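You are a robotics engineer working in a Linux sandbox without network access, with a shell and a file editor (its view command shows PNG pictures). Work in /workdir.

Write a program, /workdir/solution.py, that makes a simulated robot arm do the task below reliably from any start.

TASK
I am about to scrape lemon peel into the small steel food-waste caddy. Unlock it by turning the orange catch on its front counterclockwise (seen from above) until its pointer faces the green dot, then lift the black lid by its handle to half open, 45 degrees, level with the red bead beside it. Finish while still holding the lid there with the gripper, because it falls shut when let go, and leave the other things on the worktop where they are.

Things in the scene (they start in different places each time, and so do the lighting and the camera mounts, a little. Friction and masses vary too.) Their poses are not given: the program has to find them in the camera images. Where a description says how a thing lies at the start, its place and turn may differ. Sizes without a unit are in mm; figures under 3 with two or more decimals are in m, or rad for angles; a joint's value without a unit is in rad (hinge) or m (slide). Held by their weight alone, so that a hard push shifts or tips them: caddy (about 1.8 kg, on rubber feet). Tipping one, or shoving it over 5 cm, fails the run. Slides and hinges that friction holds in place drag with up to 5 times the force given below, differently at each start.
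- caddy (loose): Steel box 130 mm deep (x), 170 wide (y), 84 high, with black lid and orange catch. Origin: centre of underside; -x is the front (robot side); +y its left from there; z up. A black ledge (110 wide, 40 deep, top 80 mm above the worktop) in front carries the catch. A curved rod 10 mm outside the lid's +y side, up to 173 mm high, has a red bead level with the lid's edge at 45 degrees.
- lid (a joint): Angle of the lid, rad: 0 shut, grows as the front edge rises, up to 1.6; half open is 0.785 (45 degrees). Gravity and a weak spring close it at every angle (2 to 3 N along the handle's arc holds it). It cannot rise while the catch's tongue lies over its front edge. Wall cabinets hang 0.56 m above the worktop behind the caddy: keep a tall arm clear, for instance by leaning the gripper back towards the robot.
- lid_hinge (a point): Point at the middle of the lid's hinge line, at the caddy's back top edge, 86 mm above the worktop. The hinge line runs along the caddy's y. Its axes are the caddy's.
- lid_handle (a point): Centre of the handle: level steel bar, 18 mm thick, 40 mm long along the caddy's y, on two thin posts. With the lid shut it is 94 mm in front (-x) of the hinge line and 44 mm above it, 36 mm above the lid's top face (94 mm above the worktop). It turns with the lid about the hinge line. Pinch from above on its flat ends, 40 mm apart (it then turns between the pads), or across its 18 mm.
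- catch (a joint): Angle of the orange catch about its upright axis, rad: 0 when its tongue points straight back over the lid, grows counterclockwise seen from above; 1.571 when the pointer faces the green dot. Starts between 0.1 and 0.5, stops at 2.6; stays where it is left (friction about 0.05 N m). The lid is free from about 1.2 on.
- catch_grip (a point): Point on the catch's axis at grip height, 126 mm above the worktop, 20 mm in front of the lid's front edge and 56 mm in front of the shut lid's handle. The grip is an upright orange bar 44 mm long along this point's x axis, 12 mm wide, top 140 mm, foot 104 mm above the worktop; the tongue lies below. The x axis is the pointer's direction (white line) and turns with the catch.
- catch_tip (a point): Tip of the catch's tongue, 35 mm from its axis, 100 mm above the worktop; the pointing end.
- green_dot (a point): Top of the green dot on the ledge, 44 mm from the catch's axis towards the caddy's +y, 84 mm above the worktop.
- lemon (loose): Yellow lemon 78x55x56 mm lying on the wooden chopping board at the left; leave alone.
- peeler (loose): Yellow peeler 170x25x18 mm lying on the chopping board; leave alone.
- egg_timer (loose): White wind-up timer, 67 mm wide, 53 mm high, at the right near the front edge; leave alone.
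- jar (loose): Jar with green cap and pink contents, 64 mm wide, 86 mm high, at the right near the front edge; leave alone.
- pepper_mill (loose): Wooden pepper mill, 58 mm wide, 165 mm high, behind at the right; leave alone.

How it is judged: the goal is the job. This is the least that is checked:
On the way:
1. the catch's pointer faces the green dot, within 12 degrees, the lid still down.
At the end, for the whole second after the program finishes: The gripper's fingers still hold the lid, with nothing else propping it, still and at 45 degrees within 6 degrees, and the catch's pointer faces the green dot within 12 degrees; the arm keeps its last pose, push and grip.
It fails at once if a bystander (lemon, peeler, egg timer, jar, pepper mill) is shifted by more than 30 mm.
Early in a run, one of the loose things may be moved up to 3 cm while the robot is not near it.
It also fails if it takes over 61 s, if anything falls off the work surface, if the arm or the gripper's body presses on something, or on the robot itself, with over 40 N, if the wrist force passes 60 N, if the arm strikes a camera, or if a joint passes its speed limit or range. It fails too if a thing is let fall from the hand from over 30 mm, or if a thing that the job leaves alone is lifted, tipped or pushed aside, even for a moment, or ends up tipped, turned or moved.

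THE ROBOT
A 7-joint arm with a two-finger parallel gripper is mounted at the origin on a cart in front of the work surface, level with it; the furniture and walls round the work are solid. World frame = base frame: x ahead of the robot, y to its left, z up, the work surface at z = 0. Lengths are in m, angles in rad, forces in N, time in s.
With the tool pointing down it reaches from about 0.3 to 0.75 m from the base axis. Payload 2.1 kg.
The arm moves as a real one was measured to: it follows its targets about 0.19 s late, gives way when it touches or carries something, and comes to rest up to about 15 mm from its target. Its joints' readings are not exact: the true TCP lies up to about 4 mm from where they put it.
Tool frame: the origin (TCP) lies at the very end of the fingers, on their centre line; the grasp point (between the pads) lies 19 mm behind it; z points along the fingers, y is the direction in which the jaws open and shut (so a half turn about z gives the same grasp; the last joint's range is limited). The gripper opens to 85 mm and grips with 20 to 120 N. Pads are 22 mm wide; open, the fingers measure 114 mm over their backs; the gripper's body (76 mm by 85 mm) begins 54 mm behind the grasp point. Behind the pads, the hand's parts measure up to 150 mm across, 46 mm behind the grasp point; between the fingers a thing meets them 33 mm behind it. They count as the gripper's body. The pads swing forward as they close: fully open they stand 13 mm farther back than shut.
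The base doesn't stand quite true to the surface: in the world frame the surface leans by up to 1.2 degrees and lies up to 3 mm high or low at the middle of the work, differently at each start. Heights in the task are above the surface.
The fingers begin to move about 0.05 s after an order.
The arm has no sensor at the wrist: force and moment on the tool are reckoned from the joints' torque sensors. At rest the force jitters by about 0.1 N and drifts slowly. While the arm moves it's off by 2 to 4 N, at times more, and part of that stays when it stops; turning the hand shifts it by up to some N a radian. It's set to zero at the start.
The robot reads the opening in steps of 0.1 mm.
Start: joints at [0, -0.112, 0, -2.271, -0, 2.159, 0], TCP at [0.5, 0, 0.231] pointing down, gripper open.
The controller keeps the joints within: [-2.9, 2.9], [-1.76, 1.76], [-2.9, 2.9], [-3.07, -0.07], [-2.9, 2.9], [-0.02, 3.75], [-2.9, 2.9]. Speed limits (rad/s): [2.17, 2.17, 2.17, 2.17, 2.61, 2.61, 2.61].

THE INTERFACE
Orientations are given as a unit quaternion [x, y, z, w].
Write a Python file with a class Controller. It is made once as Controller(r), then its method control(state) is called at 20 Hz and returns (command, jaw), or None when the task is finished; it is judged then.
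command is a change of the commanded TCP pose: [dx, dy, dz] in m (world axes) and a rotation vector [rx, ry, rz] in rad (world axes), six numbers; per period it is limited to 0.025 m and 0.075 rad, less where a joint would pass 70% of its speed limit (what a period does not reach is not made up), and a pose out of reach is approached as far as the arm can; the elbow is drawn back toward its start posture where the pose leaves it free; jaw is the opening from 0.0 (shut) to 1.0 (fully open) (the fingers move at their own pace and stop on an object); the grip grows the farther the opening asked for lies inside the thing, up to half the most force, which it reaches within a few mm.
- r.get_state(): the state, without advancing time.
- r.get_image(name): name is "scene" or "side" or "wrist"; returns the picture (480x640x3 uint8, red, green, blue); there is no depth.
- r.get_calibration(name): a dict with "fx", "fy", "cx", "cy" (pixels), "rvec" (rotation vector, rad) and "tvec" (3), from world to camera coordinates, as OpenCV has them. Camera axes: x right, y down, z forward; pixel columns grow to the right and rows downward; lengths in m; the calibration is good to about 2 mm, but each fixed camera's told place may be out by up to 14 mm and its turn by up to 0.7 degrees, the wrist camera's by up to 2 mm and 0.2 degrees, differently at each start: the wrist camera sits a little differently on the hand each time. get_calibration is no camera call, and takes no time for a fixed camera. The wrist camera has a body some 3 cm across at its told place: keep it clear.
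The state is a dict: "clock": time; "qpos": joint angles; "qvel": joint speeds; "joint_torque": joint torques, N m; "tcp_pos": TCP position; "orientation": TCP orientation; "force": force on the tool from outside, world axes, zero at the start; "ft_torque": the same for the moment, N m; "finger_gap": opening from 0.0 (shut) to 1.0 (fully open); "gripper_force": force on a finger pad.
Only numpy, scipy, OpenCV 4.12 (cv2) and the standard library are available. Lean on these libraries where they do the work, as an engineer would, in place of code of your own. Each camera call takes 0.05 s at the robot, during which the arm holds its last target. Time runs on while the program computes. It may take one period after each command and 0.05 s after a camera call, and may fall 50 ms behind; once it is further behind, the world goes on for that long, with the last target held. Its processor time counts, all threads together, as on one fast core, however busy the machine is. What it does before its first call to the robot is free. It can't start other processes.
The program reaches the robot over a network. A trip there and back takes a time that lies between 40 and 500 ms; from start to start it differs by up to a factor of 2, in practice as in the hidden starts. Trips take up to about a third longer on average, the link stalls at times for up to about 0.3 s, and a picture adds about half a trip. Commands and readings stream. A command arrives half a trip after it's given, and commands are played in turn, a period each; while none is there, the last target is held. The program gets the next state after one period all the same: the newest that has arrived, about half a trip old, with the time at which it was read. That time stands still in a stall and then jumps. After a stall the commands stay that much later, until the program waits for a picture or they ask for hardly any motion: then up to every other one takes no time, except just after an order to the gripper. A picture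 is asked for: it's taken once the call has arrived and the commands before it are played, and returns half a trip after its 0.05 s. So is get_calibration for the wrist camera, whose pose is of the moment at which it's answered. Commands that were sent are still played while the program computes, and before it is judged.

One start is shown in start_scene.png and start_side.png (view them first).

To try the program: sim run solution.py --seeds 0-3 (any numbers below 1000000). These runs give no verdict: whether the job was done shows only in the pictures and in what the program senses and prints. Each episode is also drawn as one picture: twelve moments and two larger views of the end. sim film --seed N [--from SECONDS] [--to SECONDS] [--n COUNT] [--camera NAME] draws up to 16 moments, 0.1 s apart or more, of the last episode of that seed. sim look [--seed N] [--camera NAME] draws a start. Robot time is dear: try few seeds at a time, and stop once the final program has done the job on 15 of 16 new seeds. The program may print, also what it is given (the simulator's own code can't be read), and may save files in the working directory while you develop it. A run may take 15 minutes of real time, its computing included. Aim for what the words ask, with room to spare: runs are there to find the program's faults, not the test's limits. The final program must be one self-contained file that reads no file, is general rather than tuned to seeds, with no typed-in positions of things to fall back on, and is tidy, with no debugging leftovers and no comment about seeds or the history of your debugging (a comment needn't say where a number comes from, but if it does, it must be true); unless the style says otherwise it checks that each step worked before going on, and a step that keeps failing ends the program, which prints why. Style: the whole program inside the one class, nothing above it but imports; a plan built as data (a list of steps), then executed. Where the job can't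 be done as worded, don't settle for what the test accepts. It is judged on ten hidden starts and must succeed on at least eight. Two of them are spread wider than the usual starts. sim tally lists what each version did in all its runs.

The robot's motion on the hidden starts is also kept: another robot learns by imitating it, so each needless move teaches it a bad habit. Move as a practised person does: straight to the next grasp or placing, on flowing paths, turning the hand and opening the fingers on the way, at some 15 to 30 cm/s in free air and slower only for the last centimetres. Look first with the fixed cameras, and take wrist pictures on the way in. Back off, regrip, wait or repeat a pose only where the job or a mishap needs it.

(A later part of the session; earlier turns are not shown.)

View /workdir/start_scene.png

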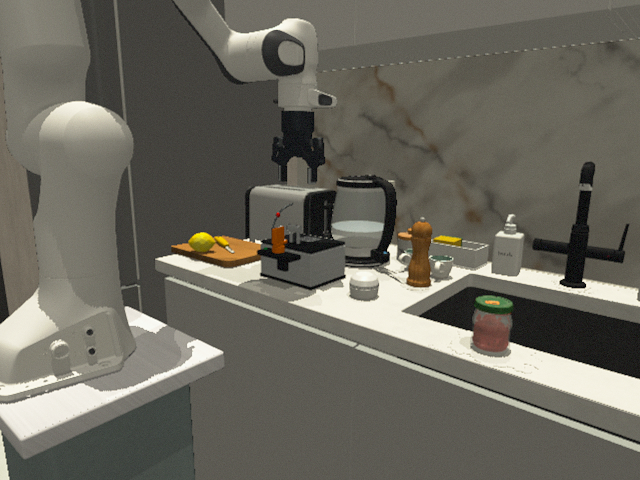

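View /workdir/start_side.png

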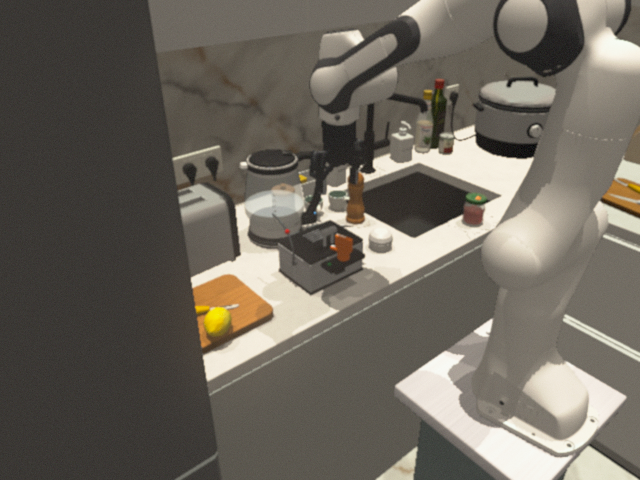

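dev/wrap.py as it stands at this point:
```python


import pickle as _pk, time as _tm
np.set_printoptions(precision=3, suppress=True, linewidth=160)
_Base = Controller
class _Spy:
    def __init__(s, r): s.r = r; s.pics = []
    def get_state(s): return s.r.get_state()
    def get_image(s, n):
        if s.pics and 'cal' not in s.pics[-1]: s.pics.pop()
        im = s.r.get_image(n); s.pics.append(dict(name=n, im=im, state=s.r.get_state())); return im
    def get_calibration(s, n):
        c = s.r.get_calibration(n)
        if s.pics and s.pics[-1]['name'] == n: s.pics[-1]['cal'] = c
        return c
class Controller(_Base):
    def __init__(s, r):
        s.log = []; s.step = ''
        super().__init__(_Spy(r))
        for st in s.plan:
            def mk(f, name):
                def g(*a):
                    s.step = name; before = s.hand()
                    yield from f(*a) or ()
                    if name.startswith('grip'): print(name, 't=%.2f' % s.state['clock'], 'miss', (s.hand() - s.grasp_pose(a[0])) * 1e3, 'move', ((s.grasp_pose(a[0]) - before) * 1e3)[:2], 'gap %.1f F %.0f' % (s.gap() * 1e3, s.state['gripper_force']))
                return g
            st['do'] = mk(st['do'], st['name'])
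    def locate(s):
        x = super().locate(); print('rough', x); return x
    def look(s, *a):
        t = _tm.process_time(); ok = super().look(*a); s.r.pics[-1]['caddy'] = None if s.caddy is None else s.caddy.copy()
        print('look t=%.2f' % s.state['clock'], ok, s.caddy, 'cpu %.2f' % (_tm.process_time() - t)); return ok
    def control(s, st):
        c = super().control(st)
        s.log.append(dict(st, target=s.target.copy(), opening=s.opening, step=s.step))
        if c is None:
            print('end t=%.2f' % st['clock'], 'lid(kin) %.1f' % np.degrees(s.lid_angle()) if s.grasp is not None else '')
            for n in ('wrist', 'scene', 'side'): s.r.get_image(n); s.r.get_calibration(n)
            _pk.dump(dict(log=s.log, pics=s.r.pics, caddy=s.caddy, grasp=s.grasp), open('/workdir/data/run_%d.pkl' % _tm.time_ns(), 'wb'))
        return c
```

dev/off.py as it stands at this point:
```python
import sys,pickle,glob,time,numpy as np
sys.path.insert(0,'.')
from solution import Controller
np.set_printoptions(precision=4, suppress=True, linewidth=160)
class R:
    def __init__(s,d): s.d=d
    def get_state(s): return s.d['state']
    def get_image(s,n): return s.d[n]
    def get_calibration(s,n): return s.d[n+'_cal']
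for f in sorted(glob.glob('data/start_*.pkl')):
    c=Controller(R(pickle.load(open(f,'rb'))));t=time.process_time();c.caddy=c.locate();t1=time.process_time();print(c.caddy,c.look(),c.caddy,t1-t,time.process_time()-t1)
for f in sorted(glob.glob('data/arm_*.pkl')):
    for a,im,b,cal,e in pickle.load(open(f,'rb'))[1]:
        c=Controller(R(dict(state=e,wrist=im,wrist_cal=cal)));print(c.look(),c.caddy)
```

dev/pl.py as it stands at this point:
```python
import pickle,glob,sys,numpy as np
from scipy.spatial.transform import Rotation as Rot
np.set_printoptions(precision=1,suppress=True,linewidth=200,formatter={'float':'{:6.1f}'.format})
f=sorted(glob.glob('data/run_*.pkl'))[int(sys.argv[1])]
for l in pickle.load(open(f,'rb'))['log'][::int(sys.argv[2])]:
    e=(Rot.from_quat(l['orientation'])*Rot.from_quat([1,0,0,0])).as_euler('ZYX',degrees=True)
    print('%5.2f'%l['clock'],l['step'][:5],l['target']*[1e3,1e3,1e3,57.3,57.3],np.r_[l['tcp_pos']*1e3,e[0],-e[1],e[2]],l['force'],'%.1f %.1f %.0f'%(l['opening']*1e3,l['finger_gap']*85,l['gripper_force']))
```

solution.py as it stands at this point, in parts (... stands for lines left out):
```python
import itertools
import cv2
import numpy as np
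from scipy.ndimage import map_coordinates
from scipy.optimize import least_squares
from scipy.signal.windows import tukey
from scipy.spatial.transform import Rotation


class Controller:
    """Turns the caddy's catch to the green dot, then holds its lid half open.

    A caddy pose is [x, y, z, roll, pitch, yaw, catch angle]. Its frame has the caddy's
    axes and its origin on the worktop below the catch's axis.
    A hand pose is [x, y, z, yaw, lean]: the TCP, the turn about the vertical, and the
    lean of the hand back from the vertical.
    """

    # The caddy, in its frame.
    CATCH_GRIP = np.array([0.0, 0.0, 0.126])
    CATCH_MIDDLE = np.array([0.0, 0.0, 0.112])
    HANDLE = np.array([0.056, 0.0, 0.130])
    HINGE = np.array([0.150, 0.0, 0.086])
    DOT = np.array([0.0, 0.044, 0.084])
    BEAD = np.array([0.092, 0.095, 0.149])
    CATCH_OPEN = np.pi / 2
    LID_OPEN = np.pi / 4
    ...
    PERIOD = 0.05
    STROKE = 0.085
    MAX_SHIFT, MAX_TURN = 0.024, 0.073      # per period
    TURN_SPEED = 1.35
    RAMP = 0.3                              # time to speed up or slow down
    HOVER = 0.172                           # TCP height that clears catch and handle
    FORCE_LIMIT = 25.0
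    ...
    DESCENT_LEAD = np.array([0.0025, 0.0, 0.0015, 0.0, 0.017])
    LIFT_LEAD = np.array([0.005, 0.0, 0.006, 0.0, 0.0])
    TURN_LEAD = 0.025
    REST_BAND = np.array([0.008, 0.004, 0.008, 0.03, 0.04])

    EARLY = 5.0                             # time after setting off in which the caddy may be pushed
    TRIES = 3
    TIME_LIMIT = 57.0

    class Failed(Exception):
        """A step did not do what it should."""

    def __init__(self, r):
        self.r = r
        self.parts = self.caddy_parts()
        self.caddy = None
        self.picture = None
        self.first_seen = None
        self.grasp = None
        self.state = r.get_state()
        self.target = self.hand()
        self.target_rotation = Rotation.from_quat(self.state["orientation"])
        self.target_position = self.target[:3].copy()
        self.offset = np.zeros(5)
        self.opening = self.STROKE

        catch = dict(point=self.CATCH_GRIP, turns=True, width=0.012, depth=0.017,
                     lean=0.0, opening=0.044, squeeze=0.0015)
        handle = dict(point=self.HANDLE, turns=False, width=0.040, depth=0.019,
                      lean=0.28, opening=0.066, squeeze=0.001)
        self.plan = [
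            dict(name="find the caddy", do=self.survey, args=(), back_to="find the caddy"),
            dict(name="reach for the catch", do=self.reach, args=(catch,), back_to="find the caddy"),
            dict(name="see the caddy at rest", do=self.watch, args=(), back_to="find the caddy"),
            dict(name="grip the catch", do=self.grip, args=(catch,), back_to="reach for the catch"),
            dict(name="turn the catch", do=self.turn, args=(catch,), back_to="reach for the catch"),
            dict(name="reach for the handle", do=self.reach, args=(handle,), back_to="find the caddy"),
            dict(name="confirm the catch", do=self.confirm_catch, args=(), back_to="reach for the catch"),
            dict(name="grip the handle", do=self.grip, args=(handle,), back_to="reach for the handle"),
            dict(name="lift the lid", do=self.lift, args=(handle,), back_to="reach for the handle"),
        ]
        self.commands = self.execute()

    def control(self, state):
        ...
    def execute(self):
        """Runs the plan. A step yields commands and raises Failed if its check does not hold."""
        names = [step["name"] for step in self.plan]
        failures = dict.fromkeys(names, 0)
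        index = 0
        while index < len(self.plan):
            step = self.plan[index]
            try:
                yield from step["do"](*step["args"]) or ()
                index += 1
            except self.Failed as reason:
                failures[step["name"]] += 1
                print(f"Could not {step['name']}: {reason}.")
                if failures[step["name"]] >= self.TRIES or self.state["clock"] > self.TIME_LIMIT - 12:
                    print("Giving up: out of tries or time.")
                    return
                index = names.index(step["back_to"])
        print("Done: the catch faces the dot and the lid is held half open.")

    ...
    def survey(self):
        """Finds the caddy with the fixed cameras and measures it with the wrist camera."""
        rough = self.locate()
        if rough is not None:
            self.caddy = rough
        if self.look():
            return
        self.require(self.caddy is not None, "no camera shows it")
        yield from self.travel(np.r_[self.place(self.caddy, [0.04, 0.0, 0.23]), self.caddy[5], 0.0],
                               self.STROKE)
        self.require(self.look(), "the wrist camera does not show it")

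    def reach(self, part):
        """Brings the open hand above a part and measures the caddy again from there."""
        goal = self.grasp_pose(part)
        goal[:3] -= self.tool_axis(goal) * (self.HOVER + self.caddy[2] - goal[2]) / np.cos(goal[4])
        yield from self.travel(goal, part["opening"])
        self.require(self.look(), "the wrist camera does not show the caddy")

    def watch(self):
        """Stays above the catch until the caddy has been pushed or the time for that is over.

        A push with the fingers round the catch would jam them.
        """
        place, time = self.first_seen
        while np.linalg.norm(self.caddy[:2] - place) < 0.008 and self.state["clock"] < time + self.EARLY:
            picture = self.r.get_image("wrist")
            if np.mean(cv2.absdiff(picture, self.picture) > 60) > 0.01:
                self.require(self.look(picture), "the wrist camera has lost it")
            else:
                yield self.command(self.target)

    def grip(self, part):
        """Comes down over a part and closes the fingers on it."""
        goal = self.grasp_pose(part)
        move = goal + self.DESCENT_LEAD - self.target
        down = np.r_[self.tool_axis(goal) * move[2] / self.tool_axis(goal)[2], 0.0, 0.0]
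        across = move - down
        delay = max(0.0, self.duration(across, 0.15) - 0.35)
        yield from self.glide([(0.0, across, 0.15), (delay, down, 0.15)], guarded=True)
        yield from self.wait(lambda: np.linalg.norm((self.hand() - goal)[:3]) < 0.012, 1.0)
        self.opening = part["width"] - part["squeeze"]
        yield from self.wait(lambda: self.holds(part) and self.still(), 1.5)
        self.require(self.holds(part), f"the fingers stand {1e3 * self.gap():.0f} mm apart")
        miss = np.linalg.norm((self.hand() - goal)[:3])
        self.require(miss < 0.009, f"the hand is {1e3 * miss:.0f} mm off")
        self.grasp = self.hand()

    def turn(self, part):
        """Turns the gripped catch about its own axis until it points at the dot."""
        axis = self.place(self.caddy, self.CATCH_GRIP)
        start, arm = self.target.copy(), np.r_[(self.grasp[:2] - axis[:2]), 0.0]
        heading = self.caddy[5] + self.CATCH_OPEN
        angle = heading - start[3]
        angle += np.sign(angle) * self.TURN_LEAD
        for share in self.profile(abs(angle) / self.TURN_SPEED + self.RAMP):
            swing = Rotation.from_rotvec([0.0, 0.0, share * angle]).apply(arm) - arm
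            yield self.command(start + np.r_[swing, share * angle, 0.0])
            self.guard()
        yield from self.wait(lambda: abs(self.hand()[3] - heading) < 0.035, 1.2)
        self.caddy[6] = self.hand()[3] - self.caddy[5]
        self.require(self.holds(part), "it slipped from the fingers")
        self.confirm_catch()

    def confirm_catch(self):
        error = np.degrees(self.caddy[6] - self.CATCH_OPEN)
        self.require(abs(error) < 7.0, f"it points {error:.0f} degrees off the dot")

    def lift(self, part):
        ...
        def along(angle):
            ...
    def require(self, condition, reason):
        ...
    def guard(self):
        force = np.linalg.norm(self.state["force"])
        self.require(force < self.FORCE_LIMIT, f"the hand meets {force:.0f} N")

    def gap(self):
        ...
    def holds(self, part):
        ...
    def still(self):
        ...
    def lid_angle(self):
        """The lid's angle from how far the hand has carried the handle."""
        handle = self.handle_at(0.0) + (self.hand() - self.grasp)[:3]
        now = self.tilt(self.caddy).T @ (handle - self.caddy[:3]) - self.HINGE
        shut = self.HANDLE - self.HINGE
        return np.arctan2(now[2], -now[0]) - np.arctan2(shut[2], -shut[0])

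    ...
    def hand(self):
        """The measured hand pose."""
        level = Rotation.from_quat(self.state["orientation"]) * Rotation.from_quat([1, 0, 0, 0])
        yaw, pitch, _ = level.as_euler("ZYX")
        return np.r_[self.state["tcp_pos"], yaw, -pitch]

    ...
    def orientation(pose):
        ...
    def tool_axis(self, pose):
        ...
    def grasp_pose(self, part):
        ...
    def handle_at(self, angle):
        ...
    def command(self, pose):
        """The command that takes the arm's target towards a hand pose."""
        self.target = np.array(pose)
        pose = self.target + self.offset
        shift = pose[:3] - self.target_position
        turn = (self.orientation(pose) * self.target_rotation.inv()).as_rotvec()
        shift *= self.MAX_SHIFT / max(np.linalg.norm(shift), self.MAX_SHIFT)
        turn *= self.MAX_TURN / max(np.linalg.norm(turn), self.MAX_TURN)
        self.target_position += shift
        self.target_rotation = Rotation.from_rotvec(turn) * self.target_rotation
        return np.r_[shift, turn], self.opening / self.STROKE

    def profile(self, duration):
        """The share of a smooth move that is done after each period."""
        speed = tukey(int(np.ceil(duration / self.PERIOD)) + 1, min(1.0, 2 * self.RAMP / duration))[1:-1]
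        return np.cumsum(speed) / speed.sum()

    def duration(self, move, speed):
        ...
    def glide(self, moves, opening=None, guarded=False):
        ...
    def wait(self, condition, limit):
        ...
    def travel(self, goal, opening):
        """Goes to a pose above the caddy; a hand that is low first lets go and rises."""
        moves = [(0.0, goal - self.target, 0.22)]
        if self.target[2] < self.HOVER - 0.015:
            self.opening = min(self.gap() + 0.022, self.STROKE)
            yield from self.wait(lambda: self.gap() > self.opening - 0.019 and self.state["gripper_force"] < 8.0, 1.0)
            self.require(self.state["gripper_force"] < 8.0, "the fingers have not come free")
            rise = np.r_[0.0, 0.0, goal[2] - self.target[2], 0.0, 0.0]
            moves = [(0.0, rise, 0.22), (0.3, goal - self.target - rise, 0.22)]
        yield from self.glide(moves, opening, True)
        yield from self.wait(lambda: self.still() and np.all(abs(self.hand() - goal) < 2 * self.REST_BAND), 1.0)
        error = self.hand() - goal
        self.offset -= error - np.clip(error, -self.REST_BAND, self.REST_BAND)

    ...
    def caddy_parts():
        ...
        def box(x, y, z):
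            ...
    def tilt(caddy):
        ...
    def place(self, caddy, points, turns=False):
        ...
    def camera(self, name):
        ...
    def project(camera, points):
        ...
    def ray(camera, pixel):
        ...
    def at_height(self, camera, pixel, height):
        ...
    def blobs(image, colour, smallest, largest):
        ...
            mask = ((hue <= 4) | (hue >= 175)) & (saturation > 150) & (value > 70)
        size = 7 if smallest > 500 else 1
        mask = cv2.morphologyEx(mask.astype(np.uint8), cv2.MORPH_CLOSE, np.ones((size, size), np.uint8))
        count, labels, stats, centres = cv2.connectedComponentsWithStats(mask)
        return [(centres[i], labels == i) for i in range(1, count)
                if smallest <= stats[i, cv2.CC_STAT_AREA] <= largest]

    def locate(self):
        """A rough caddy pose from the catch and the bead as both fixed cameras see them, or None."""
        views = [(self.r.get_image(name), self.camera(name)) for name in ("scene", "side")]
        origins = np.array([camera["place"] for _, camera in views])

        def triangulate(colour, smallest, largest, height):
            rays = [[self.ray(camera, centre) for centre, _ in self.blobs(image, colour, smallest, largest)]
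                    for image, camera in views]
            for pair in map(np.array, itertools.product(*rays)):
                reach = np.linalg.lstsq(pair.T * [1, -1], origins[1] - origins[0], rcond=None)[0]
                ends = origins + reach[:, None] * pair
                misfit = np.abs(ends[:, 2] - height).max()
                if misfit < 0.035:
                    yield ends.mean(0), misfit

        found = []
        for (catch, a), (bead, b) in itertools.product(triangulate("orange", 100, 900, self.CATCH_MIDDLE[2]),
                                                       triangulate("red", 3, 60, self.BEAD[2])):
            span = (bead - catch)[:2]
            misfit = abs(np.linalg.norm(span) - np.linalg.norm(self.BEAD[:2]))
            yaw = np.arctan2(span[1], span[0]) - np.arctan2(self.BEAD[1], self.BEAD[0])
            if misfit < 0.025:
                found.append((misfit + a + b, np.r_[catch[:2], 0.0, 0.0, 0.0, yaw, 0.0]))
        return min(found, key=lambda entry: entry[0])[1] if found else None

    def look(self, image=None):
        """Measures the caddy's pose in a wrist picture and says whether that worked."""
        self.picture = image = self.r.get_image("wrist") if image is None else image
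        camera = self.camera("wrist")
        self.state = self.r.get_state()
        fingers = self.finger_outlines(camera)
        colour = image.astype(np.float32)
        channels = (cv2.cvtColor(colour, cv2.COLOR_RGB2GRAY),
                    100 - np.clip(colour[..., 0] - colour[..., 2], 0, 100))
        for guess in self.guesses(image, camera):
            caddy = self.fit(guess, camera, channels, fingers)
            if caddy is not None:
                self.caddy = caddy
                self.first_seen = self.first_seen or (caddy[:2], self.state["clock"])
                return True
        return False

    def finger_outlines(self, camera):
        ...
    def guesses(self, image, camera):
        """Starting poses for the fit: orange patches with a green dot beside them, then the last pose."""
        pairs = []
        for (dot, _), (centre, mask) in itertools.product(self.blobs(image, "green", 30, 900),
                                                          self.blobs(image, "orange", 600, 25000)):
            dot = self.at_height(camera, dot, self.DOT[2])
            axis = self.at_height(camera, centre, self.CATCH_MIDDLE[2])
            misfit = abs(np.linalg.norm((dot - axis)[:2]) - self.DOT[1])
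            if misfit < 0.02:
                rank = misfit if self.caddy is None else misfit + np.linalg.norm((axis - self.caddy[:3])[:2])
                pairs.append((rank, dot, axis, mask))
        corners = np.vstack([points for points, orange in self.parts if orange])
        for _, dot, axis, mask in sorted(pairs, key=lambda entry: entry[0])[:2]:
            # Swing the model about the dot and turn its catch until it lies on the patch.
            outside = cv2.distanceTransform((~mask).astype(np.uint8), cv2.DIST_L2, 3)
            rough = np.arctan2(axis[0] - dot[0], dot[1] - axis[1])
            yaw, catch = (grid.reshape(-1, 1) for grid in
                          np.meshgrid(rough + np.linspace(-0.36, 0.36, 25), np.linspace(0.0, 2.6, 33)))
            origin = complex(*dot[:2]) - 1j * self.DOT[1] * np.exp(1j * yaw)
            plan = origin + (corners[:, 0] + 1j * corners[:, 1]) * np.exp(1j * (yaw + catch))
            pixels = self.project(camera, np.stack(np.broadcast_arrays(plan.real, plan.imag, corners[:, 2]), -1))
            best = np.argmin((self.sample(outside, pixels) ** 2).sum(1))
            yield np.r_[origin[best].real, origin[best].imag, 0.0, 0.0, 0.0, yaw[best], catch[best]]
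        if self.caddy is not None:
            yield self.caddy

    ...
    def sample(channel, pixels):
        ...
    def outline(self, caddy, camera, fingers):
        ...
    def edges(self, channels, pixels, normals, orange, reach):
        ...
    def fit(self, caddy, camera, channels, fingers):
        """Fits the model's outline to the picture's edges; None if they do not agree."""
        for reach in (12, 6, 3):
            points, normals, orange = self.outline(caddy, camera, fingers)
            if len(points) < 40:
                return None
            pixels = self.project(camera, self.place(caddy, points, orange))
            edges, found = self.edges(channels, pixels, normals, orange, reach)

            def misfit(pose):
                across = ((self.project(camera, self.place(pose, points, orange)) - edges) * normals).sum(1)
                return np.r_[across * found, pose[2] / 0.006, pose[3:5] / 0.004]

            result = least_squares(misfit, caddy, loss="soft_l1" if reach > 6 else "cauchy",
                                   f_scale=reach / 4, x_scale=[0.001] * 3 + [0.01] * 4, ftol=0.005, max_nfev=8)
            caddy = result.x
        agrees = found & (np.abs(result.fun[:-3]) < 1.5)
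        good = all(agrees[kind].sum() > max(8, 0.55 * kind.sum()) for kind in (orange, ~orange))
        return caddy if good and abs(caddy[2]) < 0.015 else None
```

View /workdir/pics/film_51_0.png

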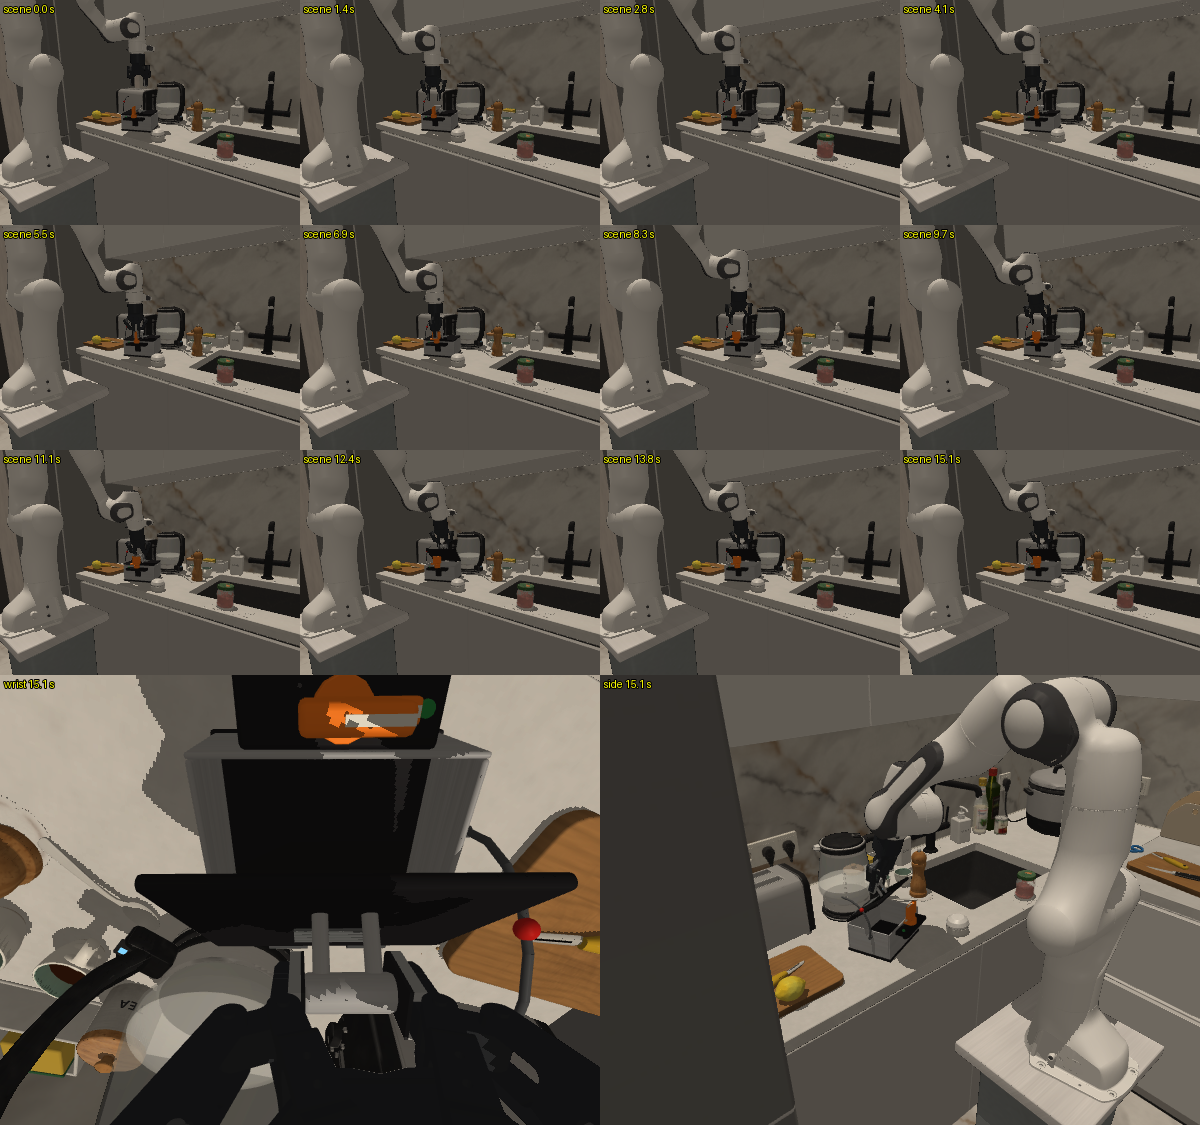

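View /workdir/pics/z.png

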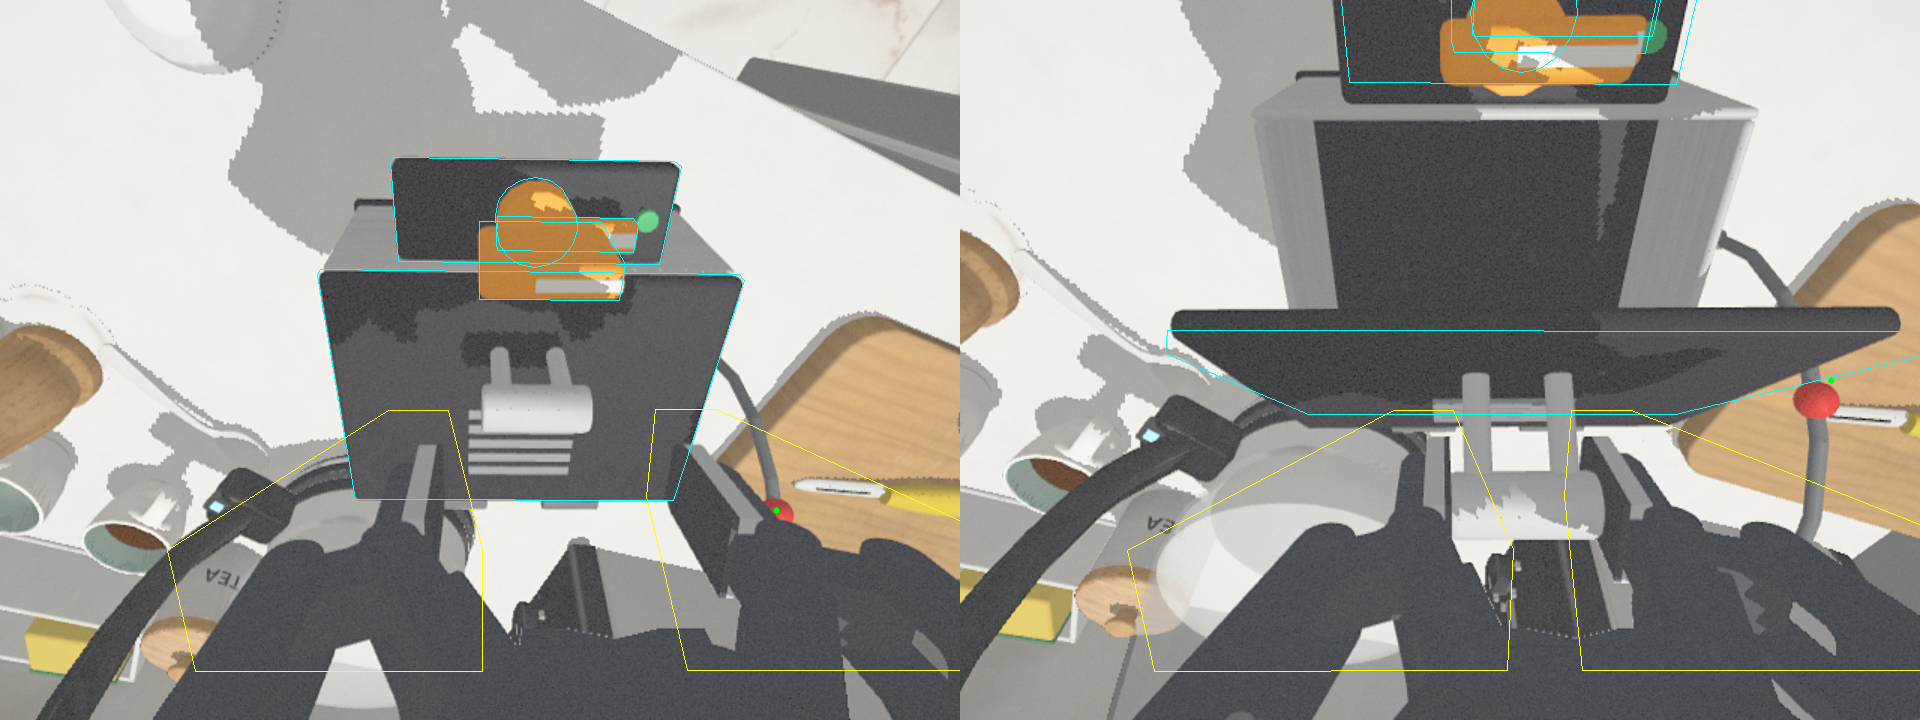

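```bash
cd /workdir; cat > solution.py <<'E'
import itertools

import cv2
import numpy as np
from scipy.ndimage import map_coordinates
from scipy.optimize import least_squares
from scipy.signal.windows import tukey
from scipy.spatial.transform import Rotation


class Controller:
    """Turns the caddy's catch to the green dot, then holds its lid half open.

    A caddy pose is [x, y, z, roll, pitch, yaw, catch angle, lid angle]. Its frame has the
    caddy's axes and its origin on the worktop below the catch's axis.
    A hand pose is [x, y, z, yaw, lean]: the TCP, the turn about the vertical, and the
    lean of the hand back from the vertical.
    """

    # The caddy, in its frame.
    BODY, CATCH, LID = range(3)
    CATCH_GRIP = np.array([0.0, 0.0, 0.126])
    CATCH_MIDDLE = np.array([0.0, 0.0, 0.112])
    HANDLE = np.array([0.056, 0.0, 0.130])
    HINGE = np.array([0.150, 0.0, 0.086])
    DOT = np.array([0.0, 0.044, 0.084])
    BEAD = np.array([0.092, 0.095, 0.149])
    CATCH_OPEN = np.pi / 2
    LID_OPEN = np.pi / 4

    # How firmly a fit is tied to its starting pose: the change that costs as much as one pixel.
    SHUT_SPREAD = np.array([1.0, 1.0, 0.006, 0.004, 0.004, 10.0, 10.0, 1e-4])
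    OPEN_SPREAD = np.array([0.003, 0.003, 0.0003, 0.001, 0.001, 0.01, 0.03, 1.0])

    # The robot.
    PERIOD = 0.05
    STROKE = 0.085
    MAX_SHIFT, MAX_TURN = 0.024, 0.073      # per period
    TRAVEL_SPEED, DESCENT_SPEED = 0.22, 0.15
    TURN_SPEED, LID_SPEED = 1.35, 0.8
    RAMP = 0.3                              # time to speed up or slow down
    HOVER = 0.172                           # TCP height that clears catch and handle
    FORCE_LIMIT = 25.0
    # Friction and load leave the hand short of its target; the leads make up for that.
    DESCENT_LEAD = np.array([0.0025, 0.0, 0.0015, 0.0, 0.017])
    TURN_LEAD = 0.02
    ARC_LEAD, RISE_LEAD = 0.015, 0.006
    REST_BAND = np.array([0.008, 0.004, 0.008, 0.03, 0.04])

    EARLY = 5.0                             # time after setting off in which the caddy may be pushed
    TRIES = 3
    LAST_RETRY = 45.0

    class Failed(Exception):
        """A step did not do what it should."""

    def __init__(self, r):
        self.r = r
        self.pieces = self.caddy_pieces()
        self.caddy = None
        self.picture = None
        self.first_seen = None
        self.grasp = None
        self.state = r.get_state()
        self.target = self.hand()
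        self.offset = np.zeros(5)
        self.sent_position = self.target[:3].copy()
        self.sent_rotation = Rotation.from_quat(self.state["orientation"])
        self.opening = self.STROKE

        catch = dict(point=self.CATCH_GRIP, link=self.CATCH, width=0.012, depth=0.017,
                     lean=0.0, opening=0.044, squeeze=0.0015)
        handle = dict(point=self.HANDLE, link=self.LID, width=0.040, depth=0.019,
                      lean=0.22, opening=0.066, squeeze=0.001)
        # Each step: its name, its action and argument, and the step to go back to if it fails.
        self.plan = [
            ("find the caddy", self.survey, None, "find the caddy"),
            ("reach for the catch", self.reach, catch, "find the caddy"),
            ("see the caddy at rest", self.watch, None, "find the caddy"),
            ("grip the catch", self.grip, catch, "reach for the catch"),
            ("turn the catch", self.turn, catch, "reach for the catch"),
            ("reach for the handle", self.reach, handle, "find the caddy"),
            ("confirm the catch", self.confirm_catch, None, "reach for the catch"),
            ("grip the handle", self.grip, handle, "reach for the handle"),
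            ("lift the lid", self.lift, handle, "reach for the handle"),
        ]
        self.commands = self.execute()

    def control(self, state):
        self.state = state
        return next(self.commands, None)

    def execute(self):
        """Runs the plan. An action yields commands and raises Failed if its check does not hold."""
        names = [step[0] for step in self.plan]
        failures = dict.fromkeys(names, 0)
        index = 0
        while index < len(self.plan):
            name, action, part, back_to = self.plan[index]
            try:
                yield from (action(part) if part else action()) or ()
                index += 1
            except self.Failed as reason:
                failures[name] += 1
                print(f"Could not {name}: {reason}.")
                if failures[name] >= self.TRIES or self.state["clock"] > self.LAST_RETRY:
                    print("Giving up: out of tries or time.")
                    return
                index = names.index(back_to)
        print(f"Done: catch at {np.degrees(self.caddy[6]):.0f} degrees, "
              f"lid held at {np.degrees(self.caddy[7]):.0f} degrees.")

    # ------------------------------------------------------------------ steps

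    def survey(self):
        """Finds the caddy with the fixed cameras and measures it with the wrist camera."""
        rough = self.locate()
        if rough is not None:
            self.caddy = rough
        if self.look():
            return
        self.require(self.caddy is not None, "no camera shows it")
        overview = np.r_[self.place(self.caddy, [0.04, 0.0, 0.23]), self.caddy[5], 0.0]
        yield from self.travel(overview, self.STROKE)
        self.require(self.look(), "the wrist camera does not show it")

    def reach(self, part):
        """Brings the open hand above a part and measures the caddy again from there."""
        goal = self.grasp_pose(part)
        goal[2] = self.caddy[2] + self.HOVER
        yield from self.travel(goal, part["opening"])
        self.require(self.look(), "the wrist camera does not show the caddy")

    def watch(self):
        """Stays above the catch until the caddy has been pushed or the time for that is over.

        A push with the fingers round the catch would jam them.
        """
        place, time = self.first_seen
        while np.linalg.norm(self.caddy[:2] - place) < 0.008 and self.state["clock"] < time + self.EARLY:
            picture = self.r.get_image("wrist")
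            if np.mean(cv2.absdiff(picture, self.picture) > 60) > 0.01:
                self.require(self.look(picture), "the wrist camera has lost it")
            else:
                yield self.command(self.target)

    def grip(self, part):
        """Comes down over a part, lining up on the way, and closes the fingers on it."""
        goal = self.grasp_pose(part)
        move = goal + self.DESCENT_LEAD - self.target
        down = move * [0, 0, 1, 0, 0]
        delay = self.duration(move - down, self.DESCENT_SPEED) - self.RAMP - self.PERIOD
        yield from self.glide([(0.0, move - down), (delay, down)], self.DESCENT_SPEED)
        yield from self.wait(lambda: self.distance_to(goal) < 0.012, 1.0)
        self.require(self.distance_to(goal) < 0.016, "the hand does not get down to it")
        self.opening = part["width"] - part["squeeze"]
        yield from self.wait(lambda: self.holds(part) and self.still(), 1.5)
        self.require(self.holds(part), f"the fingers stand {1e3 * self.gap():.0f} mm apart")
        self.require(self.distance_to(goal) < 0.010, "the hand is off its middle")
        self.grasp = self.hand()

    def turn(self, part):
        """Turns the gripped catch about its own axis until it points at the dot."""
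        start = self.target.copy()
        arm = (self.grasp[:3] - self.place(self.caddy, self.CATCH_GRIP)) * [1, 1, 0]
        heading = self.caddy[5] + self.CATCH_OPEN
        angle = heading - start[3]
        angle += np.sign(angle) * self.TURN_LEAD
        for share in self.profile(abs(angle) / self.TURN_SPEED + self.RAMP):
            swing = Rotation.from_rotvec([0.0, 0.0, share * angle]).apply(arm) - arm
            yield self.command(start + np.r_[swing, share * angle, 0.0])
            self.guard()
        yield from self.wait(lambda: abs(self.hand()[3] - heading) < 0.035, 1.2)
        self.caddy[6] = self.hand()[3] - self.caddy[5]
        self.require(self.holds(part), "it slipped from the fingers")
        self.confirm_catch()

    def confirm_catch(self):
        error = np.degrees(self.caddy[6] - self.CATCH_OPEN)
        self.require(abs(error) < 7.0, f"it points {error:.0f} degrees off the dot")

    def lift(self, part):
        """Opens the lid to half way; if that fails, sets it down again before anything lets go."""
        try:
            yield from self.open_lid(part)
        except self.Failed:
            if self.holds(part):
                start, angle = self.target.copy(), self.felt_lid_angle()
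                for share in self.profile(abs(angle) / self.LID_SPEED + 2 * self.RAMP):
                    slack = (1 - share) * (start - self.on_arc(angle, 0.0))
                    yield self.command(self.on_arc((1 - share) * angle, 0.0) + slack)
                yield from self.wait(lambda: self.felt_lid_angle() < 0.1 and self.still(), 1.0)
            self.caddy[7] = 0.0
            raise

    def open_lid(self, part):
        """Carries the handle along its arc, the bar turning between the pads, and checks by eye."""
        slack = (self.target - self.grasp) * [1, 1, 1, 0, 0]
        angle = self.LID_OPEN
        for k, share in enumerate(self.profile(angle / self.LID_SPEED + self.RAMP), 1):
            pull = min(1.0, k * self.PERIOD / self.RAMP)
            yield self.command(self.on_arc(share * angle, pull) + (1 - pull) * slack)
            self.guard()
        yield from self.wait(lambda: self.felt_lid_angle() > 0.6 and self.still(), 1.2)
        for _ in range(self.TRIES):
            self.require(self.holds(part), "the handle slipped from the fingers")
            self.require(self.felt_lid_angle() > 0.4, "it does not rise")
            self.caddy[7] = self.felt_lid_angle()
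            self.look(lid_open=True)
            if abs(self.caddy[7] - self.LID_OPEN) < np.radians(2.5):
                return
            goal = self.felt_lid_angle() + self.LID_OPEN - self.caddy[7]
            for _ in range(round(2.5 / self.PERIOD)):
                error = goal - self.felt_lid_angle()
                if abs(error) < 0.017:
                    break
                angle += np.clip(1.5 * error, -0.15, 0.15) * self.PERIOD
                yield self.command(self.on_arc(angle, 1.0))
                self.guard()
            yield from self.wait(self.still, 0.8)
        raise self.Failed(f"it stays at {np.degrees(self.caddy[7]):.0f} degrees")

    # ---------------------------------------------------------------- sensing

    def require(self, condition, reason):
        if not condition:
            raise self.Failed(reason)

    def guard(self):
        force = np.linalg.norm(self.state["force"])
        self.require(force < self.FORCE_LIMIT, f"the hand meets {force:.0f} N")

    def hand(self):
        """The measured hand pose."""
        level = Rotation.from_quat(self.state["orientation"]) * Rotation.from_quat([1, 0, 0, 0])
        yaw, pitch, _ = level.as_euler("ZYX")
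        return np.r_[self.state["tcp_pos"], yaw, -pitch]

    def distance_to(self, pose):
        return np.linalg.norm(self.state["tcp_pos"] - pose[:3])

    def gap(self):
        return self.state["finger_gap"] * self.STROKE

    def touches(self):
        return self.state["gripper_force"] > 8.0

    def holds(self, part):
        return self.touches() and abs(self.gap() - part["width"]) < 0.004

    def still(self):
        return np.abs(self.state["qvel"]).max() < 0.06

    def felt_lid_angle(self):
        """The lid's angle from how far the hand has carried the handle."""
        shut = self.HANDLE - self.HINGE
        now = shut + (self.hand() - self.grasp)[:3] @ self.axes(self.caddy)
        return np.arctan2(now[2], -now[0]) - np.arctan2(shut[2], -shut[0])

    # ----------------------------------------------------------------- motion

    @staticmethod
    def orientation(pose):
        return Rotation.from_euler("ZYX", [pose[3], -pose[4], np.pi])

    def grasp_pose(self, part):
        yaw = self.caddy[5] + (self.caddy[6] if part["link"] == self.CATCH else 0.0)
        pose = np.r_[self.place(self.caddy, part["point"]), yaw, part["lean"]]
        pose[:3] += self.orientation(pose).apply([0.0, 0.0, part["depth"]])
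        return pose

    def on_arc(self, angle, pull):
        """The target that has the handle at a lid angle, with a share of the lead that bears the lid."""
        shut = self.HANDLE - self.HINGE
        radius = Rotation.from_rotvec([0.0, angle, 0.0]).apply(shut)
        tangent = np.cross([0.0, 1.0, 0.0], radius) / np.linalg.norm(radius)
        shift = radius - shut + pull * (self.ARC_LEAD * tangent + [0.0, 0.0, self.RISE_LEAD])
        return np.r_[self.grasp[:3] + self.axes(self.caddy) @ shift, self.target[3:]]

    def command(self, pose):
        """The command that takes the arm's target towards a hand pose."""
        self.target = np.array(pose)
        pose = self.target + self.offset
        shift = pose[:3] - self.sent_position
        turn = (self.orientation(pose) * self.sent_rotation.inv()).as_rotvec()
        shift *= self.MAX_SHIFT / max(np.linalg.norm(shift), self.MAX_SHIFT)
        turn *= self.MAX_TURN / max(np.linalg.norm(turn), self.MAX_TURN)
        self.sent_position += shift
        self.sent_rotation = Rotation.from_rotvec(turn) * self.sent_rotation
        return np.r_[shift, turn], self.opening / self.STROKE

    def profile(self, duration):
        """The share of a smooth move that is done after each period."""
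        speed = tukey(int(np.ceil(duration / self.PERIOD)) + 1, min(1.0, 2 * self.RAMP / duration))[1:-1]
        return np.cumsum(speed) / speed.sum()

    def duration(self, move, speed):
        return self.RAMP + max(np.linalg.norm(move[:3]) / speed,
                               np.linalg.norm(move[3:]) / self.TURN_SPEED, self.PERIOD)

    def glide(self, moves, speed, opening=None):
        """Plays overlapping moves (delay, change of hand pose) as one flowing path.

        The fingers go to the given opening when the last move begins.
        """
        start = self.target.copy()
        delays = [round(delay / self.PERIOD) for delay, _ in moves]
        shares = [np.r_[np.zeros(delay), self.profile(self.duration(move, speed))]
                  for delay, (_, move) in zip(delays, moves)]
        for k in range(max(map(len, shares))):
            if opening is not None and k >= delays[-1]:
                self.opening = opening
            yield self.command(start + sum(share[min(k, len(share) - 1)] * move
                                           for share, (_, move) in zip(shares, moves)))
            self.guard()

    def wait(self, condition, limit):
        for _ in range(round(limit / self.PERIOD)):
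            if condition():
                return
            yield self.command(self.target)

    def travel(self, goal, opening):
        """Goes to a pose above the caddy; a hand that is low first lets go and rises."""
        move = goal - self.target
        moves = [(0.0, move)]
        if min(self.target[2], self.hand()[2]) < self.caddy[2] + self.HOVER - 0.02:
            self.opening = min(max(self.gap(), self.opening) + 0.02 * self.touches(), self.STROKE)
            yield from self.wait(lambda: not self.touches(), 1.0)
            rise = move * [0, 0, 1, 0, 0]
            moves = [(0.0, rise), (self.RAMP, move - rise)]
            self.require(self.state["gripper_force"] < 130.0, "the fingers are jammed")
        yield from self.glide(moves, self.TRAVEL_SPEED, opening)
        yield from self.wait(lambda: self.still() and np.all(abs(self.hand() - goal) < 2 * self.REST_BAND), 1.0)
        self.require(self.distance_to(goal) < 0.03, "the hand is held back")
        # What is beyond the usual error at rest is motion that the arm did not make up.
        error = self.hand() - goal
        self.offset -= error - np.clip(error, -self.REST_BAND, self.REST_BAND)

    # ------------------------------------------------------------ caddy model

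    def caddy_pieces(self):
        """Convex pieces as (corners, link). The catch's are orange, the others black."""
        def box(x, y, z):
            return list(itertools.product(x, (-y, y), z))

        hub = [(0.015 * np.cos(a), 0.015 * np.sin(a), z) for a in np.arange(16) * np.pi / 8 for z in (0.080, 0.096)]
        tongue = box((-0.015, 0.035), 0.005, (0.096, 0.104))
        bar = box((-0.0215, 0.0215), 0.006, (0.104, 0.140))
        ledge = box((-0.0197, 0.020), 0.0547, (0.072, 0.080))
        lid = box((0.0203, 0.150), 0.0848, (0.089, 0.0925)) + box((0.0225, 0.148), 0.083, (0.086, 0.094))
        return [(np.array(corners), link) for corners, link in
                ((hub, self.CATCH), (tongue, self.CATCH), (bar, self.CATCH), (ledge, self.BODY), (lid, self.LID))]

    @staticmethod
    def axes(caddy):
        return Rotation.from_euler("ZYX", caddy[5:2:-1]).as_matrix()

    def place(self, caddy, points, link=BODY):
        """Points of the caddy, each fixed to a link, in the world."""
        x, y, z = np.transpose(points)
        plan = (x + 1j * y) * np.exp(1j * caddy[6] * (link == self.CATCH))
        hinge = complex(self.HINGE[0], self.HINGE[2])
        side = hinge + (plan.real + 1j * z - hinge) * np.exp(-1j * caddy[7] * (link == self.LID))
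        return np.transpose([side.real, plan.imag, side.imag]) @ self.axes(caddy).T + caddy[:3]

    # ----------------------------------------------------------------- vision

    def camera(self, name):
        told = self.r.get_calibration(name)
        axes = Rotation.from_rotvec(told["rvec"]).as_matrix()
        return dict(focal=np.array([told["fx"], told["fy"]]), centre=np.array([told["cx"], told["cy"]]),
                    axes=axes, place=-axes.T @ told["tvec"])

    @staticmethod
    def project(camera, points):
        local = (points - camera["place"]) @ camera["axes"].T
        return local[..., :2] / local[..., 2:] * camera["focal"] + camera["centre"]

    @staticmethod
    def ray(camera, pixel):
        direction = camera["axes"].T @ np.append((pixel - camera["centre"]) / camera["focal"], 1.0)
        return direction / np.linalg.norm(direction)

    def at_height(self, camera, pixel, height):
        direction = self.ray(camera, pixel)
        return camera["place"] + direction * (height - camera["place"][2]) / direction[2]

    @staticmethod
    def sample(channel, pixels):
        return map_coordinates(channel, [pixels[..., 1], pixels[..., 0]], order=1, mode="nearest")

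    @staticmethod
    def blobs(image, colour, smallest, largest, bridge=1):
        """The patches of a colour within a range of areas, as (centre, mask)."""
        hue, saturation, value = cv2.split(cv2.cvtColor(image, cv2.COLOR_RGB2HSV))
        if colour == "orange":
            mask = (hue >= 6) & (hue <= 19) & (saturation > 150) & (value > 60)
        elif colour == "green":
            mask = (hue >= 50) & (hue <= 85) & (saturation > 70) & (value > 50)
        else:
            mask = ((hue <= 4) | (hue >= 175)) & (saturation > 150) & (value > 70)
        mask = cv2.morphologyEx(mask.astype(np.uint8), cv2.MORPH_CLOSE, np.ones((bridge, bridge), np.uint8))
        count, labels, stats, centres = cv2.connectedComponentsWithStats(mask)
        return [(centres[i], labels == i) for i in range(1, count)
                if smallest <= stats[i, cv2.CC_STAT_AREA] <= largest]

    def locate(self):
        """A rough caddy pose from the catch and the bead as both fixed cameras see them, or None."""
        views = [(self.r.get_image(name), self.camera(name)) for name in ("scene", "side")]
        origins = np.array([camera["place"] for _, camera in views])

        def triangulate(colour, smallest, largest, height):
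            rays = [[self.ray(camera, centre) for centre, _ in self.blobs(image, colour, smallest, largest)]
                    for image, camera in views]
            for pair in map(np.array, itertools.product(*rays)):
                reach = np.linalg.lstsq(pair.T * [1, -1], origins[1] - origins[0], rcond=None)[0]
                ends = origins + reach[:, None] * pair
                misfit = np.abs(ends[:, 2] - height).max()
                if misfit < 0.035:
                    yield ends.mean(0), misfit

        found = []
        for (catch, a), (bead, b) in itertools.product(triangulate("orange", 100, 900, self.CATCH_MIDDLE[2]),
                                                       triangulate("red", 3, 60, self.BEAD[2])):
            span = complex(*(bead - catch)[:2])
            expected = complex(*self.BEAD[:2])
            misfit = abs(abs(span) - abs(expected))
            if misfit < 0.025:
                pose = np.r_[catch[:2], 0.0, 0.0, 0.0, np.angle(span / expected), 0.0, 0.0]
                found.append((misfit + a + b, pose))
        return min(found, key=lambda entry: entry[0])[1] if found else None

    def look(self, picture=None, lid_open=False):
        """Measures the caddy's pose in a wrist picture and says whether that worked."""
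        self.picture = self.r.get_image("wrist") if picture is None else picture
        camera = self.camera("wrist")
        self.state = self.r.get_state()
        colour = self.picture.astype(np.float32)
        view = dict(camera=camera, fingers=self.finger_outlines(camera),
                    grey=cv2.cvtColor(colour, cv2.COLOR_RGB2GRAY),
                    not_orange=100 - np.clip(colour[..., 0] - colour[..., 2], 0, 100))
        for guess in [self.caddy] if lid_open else self.guesses(camera):
            caddy = self.fit(guess, self.OPEN_SPREAD if lid_open else self.SHUT_SPREAD, view)
            if caddy is not None:
                self.caddy = caddy
                self.first_seen = self.first_seen or (caddy[:2], self.state["clock"])
                return True
        return False

    def finger_outlines(self, camera):
        half = self.gap() / 2
        section = ((half - 0.002, 0.0), (half + 0.016, 0.0), (half - 0.012, -0.06), (0.08, -0.06))
        corners = np.array([[x, y, z] for x in (-0.013, 0.013) for y, z in section])
        rotation = Rotation.from_quat(self.state["orientation"])
        fingers = [rotation.apply(corners * [1, side, 1]) + self.state["tcp_pos"] for side in (-1, 1)]
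        return [cv2.convexHull(self.project(camera, finger).astype(np.float32)) for finger in fingers]

    def guesses(self, camera):
        """Starting poses for the fit: orange patches with a green dot beside them, then the last pose."""
        pairs = []
        for (dot, _), (centre, mask) in itertools.product(self.blobs(self.picture, "green", 30, 900),
                                                          self.blobs(self.picture, "orange", 600, 25000, 7)):
            dot = self.at_height(camera, dot, self.DOT[2])
            axis = self.at_height(camera, centre, self.CATCH_MIDDLE[2])
            misfit = abs(np.linalg.norm((dot - axis)[:2]) - self.DOT[1])
            if misfit < 0.02:
                stray = 0.0 if self.caddy is None else np.linalg.norm(axis[:2] - self.caddy[:2])
                pairs.append((misfit + stray, dot, axis, mask))
        corners = np.vstack([points for points, link in self.pieces if link == self.CATCH])
        for _, dot, axis, mask in sorted(pairs, key=lambda entry: entry[0])[:2]:
            # Swing the model about the dot and turn its catch until it lies on the patch.
            outside = cv2.distanceTransform((~mask).astype(np.uint8), cv2.DIST_L2, 3)
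            rough = np.arctan2(axis[0] - dot[0], dot[1] - axis[1])
            yaw, catch = (grid.reshape(-1, 1) for grid in
                          np.meshgrid(rough + np.linspace(-0.36, 0.36, 25), np.linspace(0.0, 2.6, 33)))
            origin = complex(*dot[:2]) - 1j * self.DOT[1] * np.exp(1j * yaw)
            plan = origin + (corners[:, 0] + 1j * corners[:, 1]) * np.exp(1j * (yaw + catch))
            points = np.stack(np.broadcast_arrays(plan.real, plan.imag, corners[:, 2]), -1)
            best = np.argmin((self.sample(outside, self.project(camera, points)) ** 2).sum(1))
            yield np.r_[origin[best].real, origin[best].imag, 0.0, 0.0, 0.0, yaw[best], catch[best], 0.0]
        if self.caddy is not None:
            yield self.caddy

    def outline(self, caddy, view):
        """Visible points on the pieces' outlines, with their outward normals in the picture and their links."""
        hulls, points, normals, owners = [], [], [], []
        for owner, (corners, link) in enumerate(self.pieces):
            pixels = self.project(view["camera"], self.place(caddy, corners, link)).astype(np.float32)
            order = cv2.convexHull(pixels, returnPoints=False).ravel()
            hulls.append(pixels[order])
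            margin, spacing = (2.5, 3) if link == self.CATCH else (7, 6)
            for a, b in zip(order, np.roll(order, -1)):
                side = pixels[b] - pixels[a]
                length = np.linalg.norm(side)
                for share in np.arange(margin, length - margin, spacing) / length:
                    points.append(corners[a] + share * (corners[b] - corners[a]))
                    normals.append([side[1] / length, -side[0] / length])
                    owners.append(owner)
        points, normals, owners = map(np.array, (points, normals, owners))
        piece_links = np.array([link for _, link in self.pieces])
        links = piece_links[owners]
        pixels = self.project(view["camera"], self.place(caddy, points, links))
        seen = np.all((pixels > 8) & (pixels < [632, 420]), axis=1)
        # The black pieces lie behind the catch; the catch and the fingers hide anything.
        in_front = list(piece_links == self.CATCH) + [True] * len(view["fingers"])
        for owner, hull in enumerate(hulls + view["fingers"]):
            for i in np.flatnonzero(seen & (owners != owner) & ((links != self.CATCH) | in_front[owner])):
                clearance = 1.5 if links[i] == self.CATCH else 3.0
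                seen[i] = cv2.pointPolygonTest(hull, pixels[i].tolist(), True) < -clearance
        return points[seen], normals[seen], links[seen]

    def edges(self, view, pixels, normals, orange, reach):
        """Looks along each normal for the end of the black or the orange; gives pixels and found flags."""
        steps = np.arange(-reach - 2, reach + 2.1, 0.5)
        lines = pixels[:, None] + steps[:, None] * normals[:, None]
        level = np.where(orange[:, None], self.sample(view["not_orange"], lines), self.sample(view["grey"], lines))
        rise = level[:, 4:] - level[:, :-4]
        contrast = rise / np.where(orange[:, None], 130 - level[:, 4:], level[:, :-4] + 20)
        rows, best = np.arange(len(pixels)), np.argmax(contrast[:, 2:-2], axis=1) + 2
        near = best[:, None] + np.arange(-2, 3)
        weight = np.maximum(rise[rows[:, None], near], 1e-6)
        distance = (weight * steps[near + 2]).sum(1) / weight.sum(1)
        return pixels + distance[:, None] * normals, (rise[rows, best] > 18) & (contrast[rows, best] > 0.35)

    def fit(self, guess, spread, view):
        """Fits the model's outline to the picture's edges; None if they do not agree."""
        caddy = guess
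        for reach in (16, 8, 4, 3):
            points, normals, links = self.outline(caddy, view)
            if len(points) < 40:
                return None
            pixels = self.project(view["camera"], self.place(caddy, points, links))
            edges, found = self.edges(view, pixels, normals, links == self.CATCH, reach)

            def across(pose):
                return ((self.project(view["camera"], self.place(pose, points, links)) - edges) * normals).sum(1)

            def misfit(pose):
                tolerance = reach / 6
                return np.r_[tolerance * np.arcsinh(across(pose)[found] / tolerance), (pose - guess) / spread]

            caddy = least_squares(misfit, caddy, x_scale=[0.001] * 3 + [0.01] * 5, ftol=0.005, max_nfev=8).x
        agrees = found & (np.abs(across(caddy)) < 1.5)
        good = agrees.mean() > 0.5 and all(agrees[links == link].sum() >= 6 for link in (self.BODY, self.CATCH))
        return caddy if good and abs(caddy[2]) < 0.015 else None
E
python3 - <<'E'
w=open('dev/wrap.py').read()
a=w.index("        for st in s.plan:"); b=w.index("    def locate")
w=w[:a]+'''        def mk(f, name):
            def g(*a):
                s.step = name; before = s.hand()
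                yield from f(*a) or ()
                if name.startswith('grip'): print(name, 't=%.2f' % s.state['clock'], 'miss', ((s.hand() - s.grasp_pose(a[0])) * 1e3).round(1), 'move', ((s.grasp_pose(a[0]) - before) * 1e3)[:2].round(1), 'gap %.1f F %.0f' % (s.gap() * 1e3, s.state['gripper_force']))
            return g
        s.plan = [(n, mk(f, n), p, b) for n, f, p, b in s.plan]
'''+w[b:]
w=w.replace("def look(s, *a):","def look(s, *a, **k):").replace("super().look(*a); s.r","old = s.caddy; ok = super().look(*a, **k); s.r.pics[-1].update(old=old, k=k); s.r").replace("ok = old = s.caddy; ok","old = s.caddy; ok").replace("s.lid_angle()","s.felt_lid_angle()").replace("ok, s.caddy, 'cpu","ok, s.caddy if s.caddy is None else (s.caddy * ([1e3] * 3 + [57.3] * 5)).round(1), 'cpu")
open('dev/wrap.py','w').write(w)
E
cat > dev/off.py <<'E'
import sys,pickle,glob,time,numpy as np
sys.path.insert(0,'.')
from solution import Controller
np.set_printoptions(precision=1, suppress=True, linewidth=160)
U=np.array([1e3]*3+[57.3]*5)
class R:
    def __init__(s,d): s.d=d
    def get_state(s): return s.d['state']
    def get_image(s,n): return s.d[n]
    def get_calibration(s,n): return s.d[n+'_cal']
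for f in sorted(glob.glob('data/start_*.pkl'))[6:]:
    c=Controller(R(pickle.load(open(f,'rb'))));c.caddy=c.locate();t1=time.process_time();print(None if c.caddy is None else (c.caddy*U)[[0,1,5]],c.look(),c.caddy*U,round(time.process_time()-t1,2))
d=pickle.load(open(sorted(glob.glob('data/run_*'))[0],'rb'))
for i,p in enumerate(w:=[p for p in d['pics'] if p['name']=='wrist']):
    c=Controller(R(dict(state=p['state'],wrist=p['im'],wrist_cal=p['cal'])))
    if i==len(w)-1: c.caddy=np.r_[d['caddy'][:7],np.radians(42.8)]
    print(c.look(lid_open=i==len(w)-1),c.caddy*U)
E
OMP_NUM_THREADS=1 python3 dev/off.py
```

```text
[467.5  15.2  21.7] True [462.3   7.8   3.1   0.   -0.   22.5  10.    0. ] 0.15
[462.2  41.8   5.1] True [462.6  42.1   0.2  -0.    0.4   6.3  24.5   0. ] 0.09
[479.3  25.    9.1] True [472.    3.7  -0.2   0.1  -0.    9.9  18.8   0. ] 0.06
[437.8  68.6  -9.4] True [438.4  60.5  -1.9   0.1  -0.1  -8.4  26.4   0. ] 0.06
[474.3  63.6  12.2] True [479.8  51.7   0.8  -0.2   0.4  13.2   8.    0. ] 0.12
[469.1  85.5 -22.8] True [465.5  81.3  -1.5   0.4   0.1 -21.6   7.8   0. ] 0.46
[433.9  76.    3.9] True [432.3  63.4   4.8   0.1   0.4   5.1  28.4   0. ] 0.09
[449.5 -29.2  -0.7] True [442.8 -40.8   0.9   0.2  -0.2   1.2  10.5  -0. ] 0.08
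[415.8  70.2 -12.5] True [417.8  81.   -0.3  -0.    0.1 -11.3  22.6   0. ] 0.2
[418.4  82.4 -10.7] True [416.5  57.1   0.7  -0.4   0.5  -9.1   7.9  -0. ] 0.13
[461.7  39.1 -33.9] True [453.4  20.5   1.1  -0.3   0.3 -31.5   7.9   0. ] 0.06
[488.9 -40.8  -4.6] True [479.  -53.8  -3.1  -0.4  -0.1  -4.3  10.8   0. ] 0.08
True [462.3   7.8   3.1   0.    0.   22.5  10.    0. ]
True [462.6  10.    3.2   0.1   0.1  22.7  10.5   0. ]
True [462.3  10.    2.5   0.1   0.1  22.7  10.6   0. ]
True [465.4  -6.9   2.7   0.2   0.1  22.6  10.1   0. ]
True [466.5  -6.    2.8   0.2  -0.4  22.5  90.1   0. ]
True [473.5  -6.2   2.7   0.1  -0.1  22.8  91.3  38.6]
```

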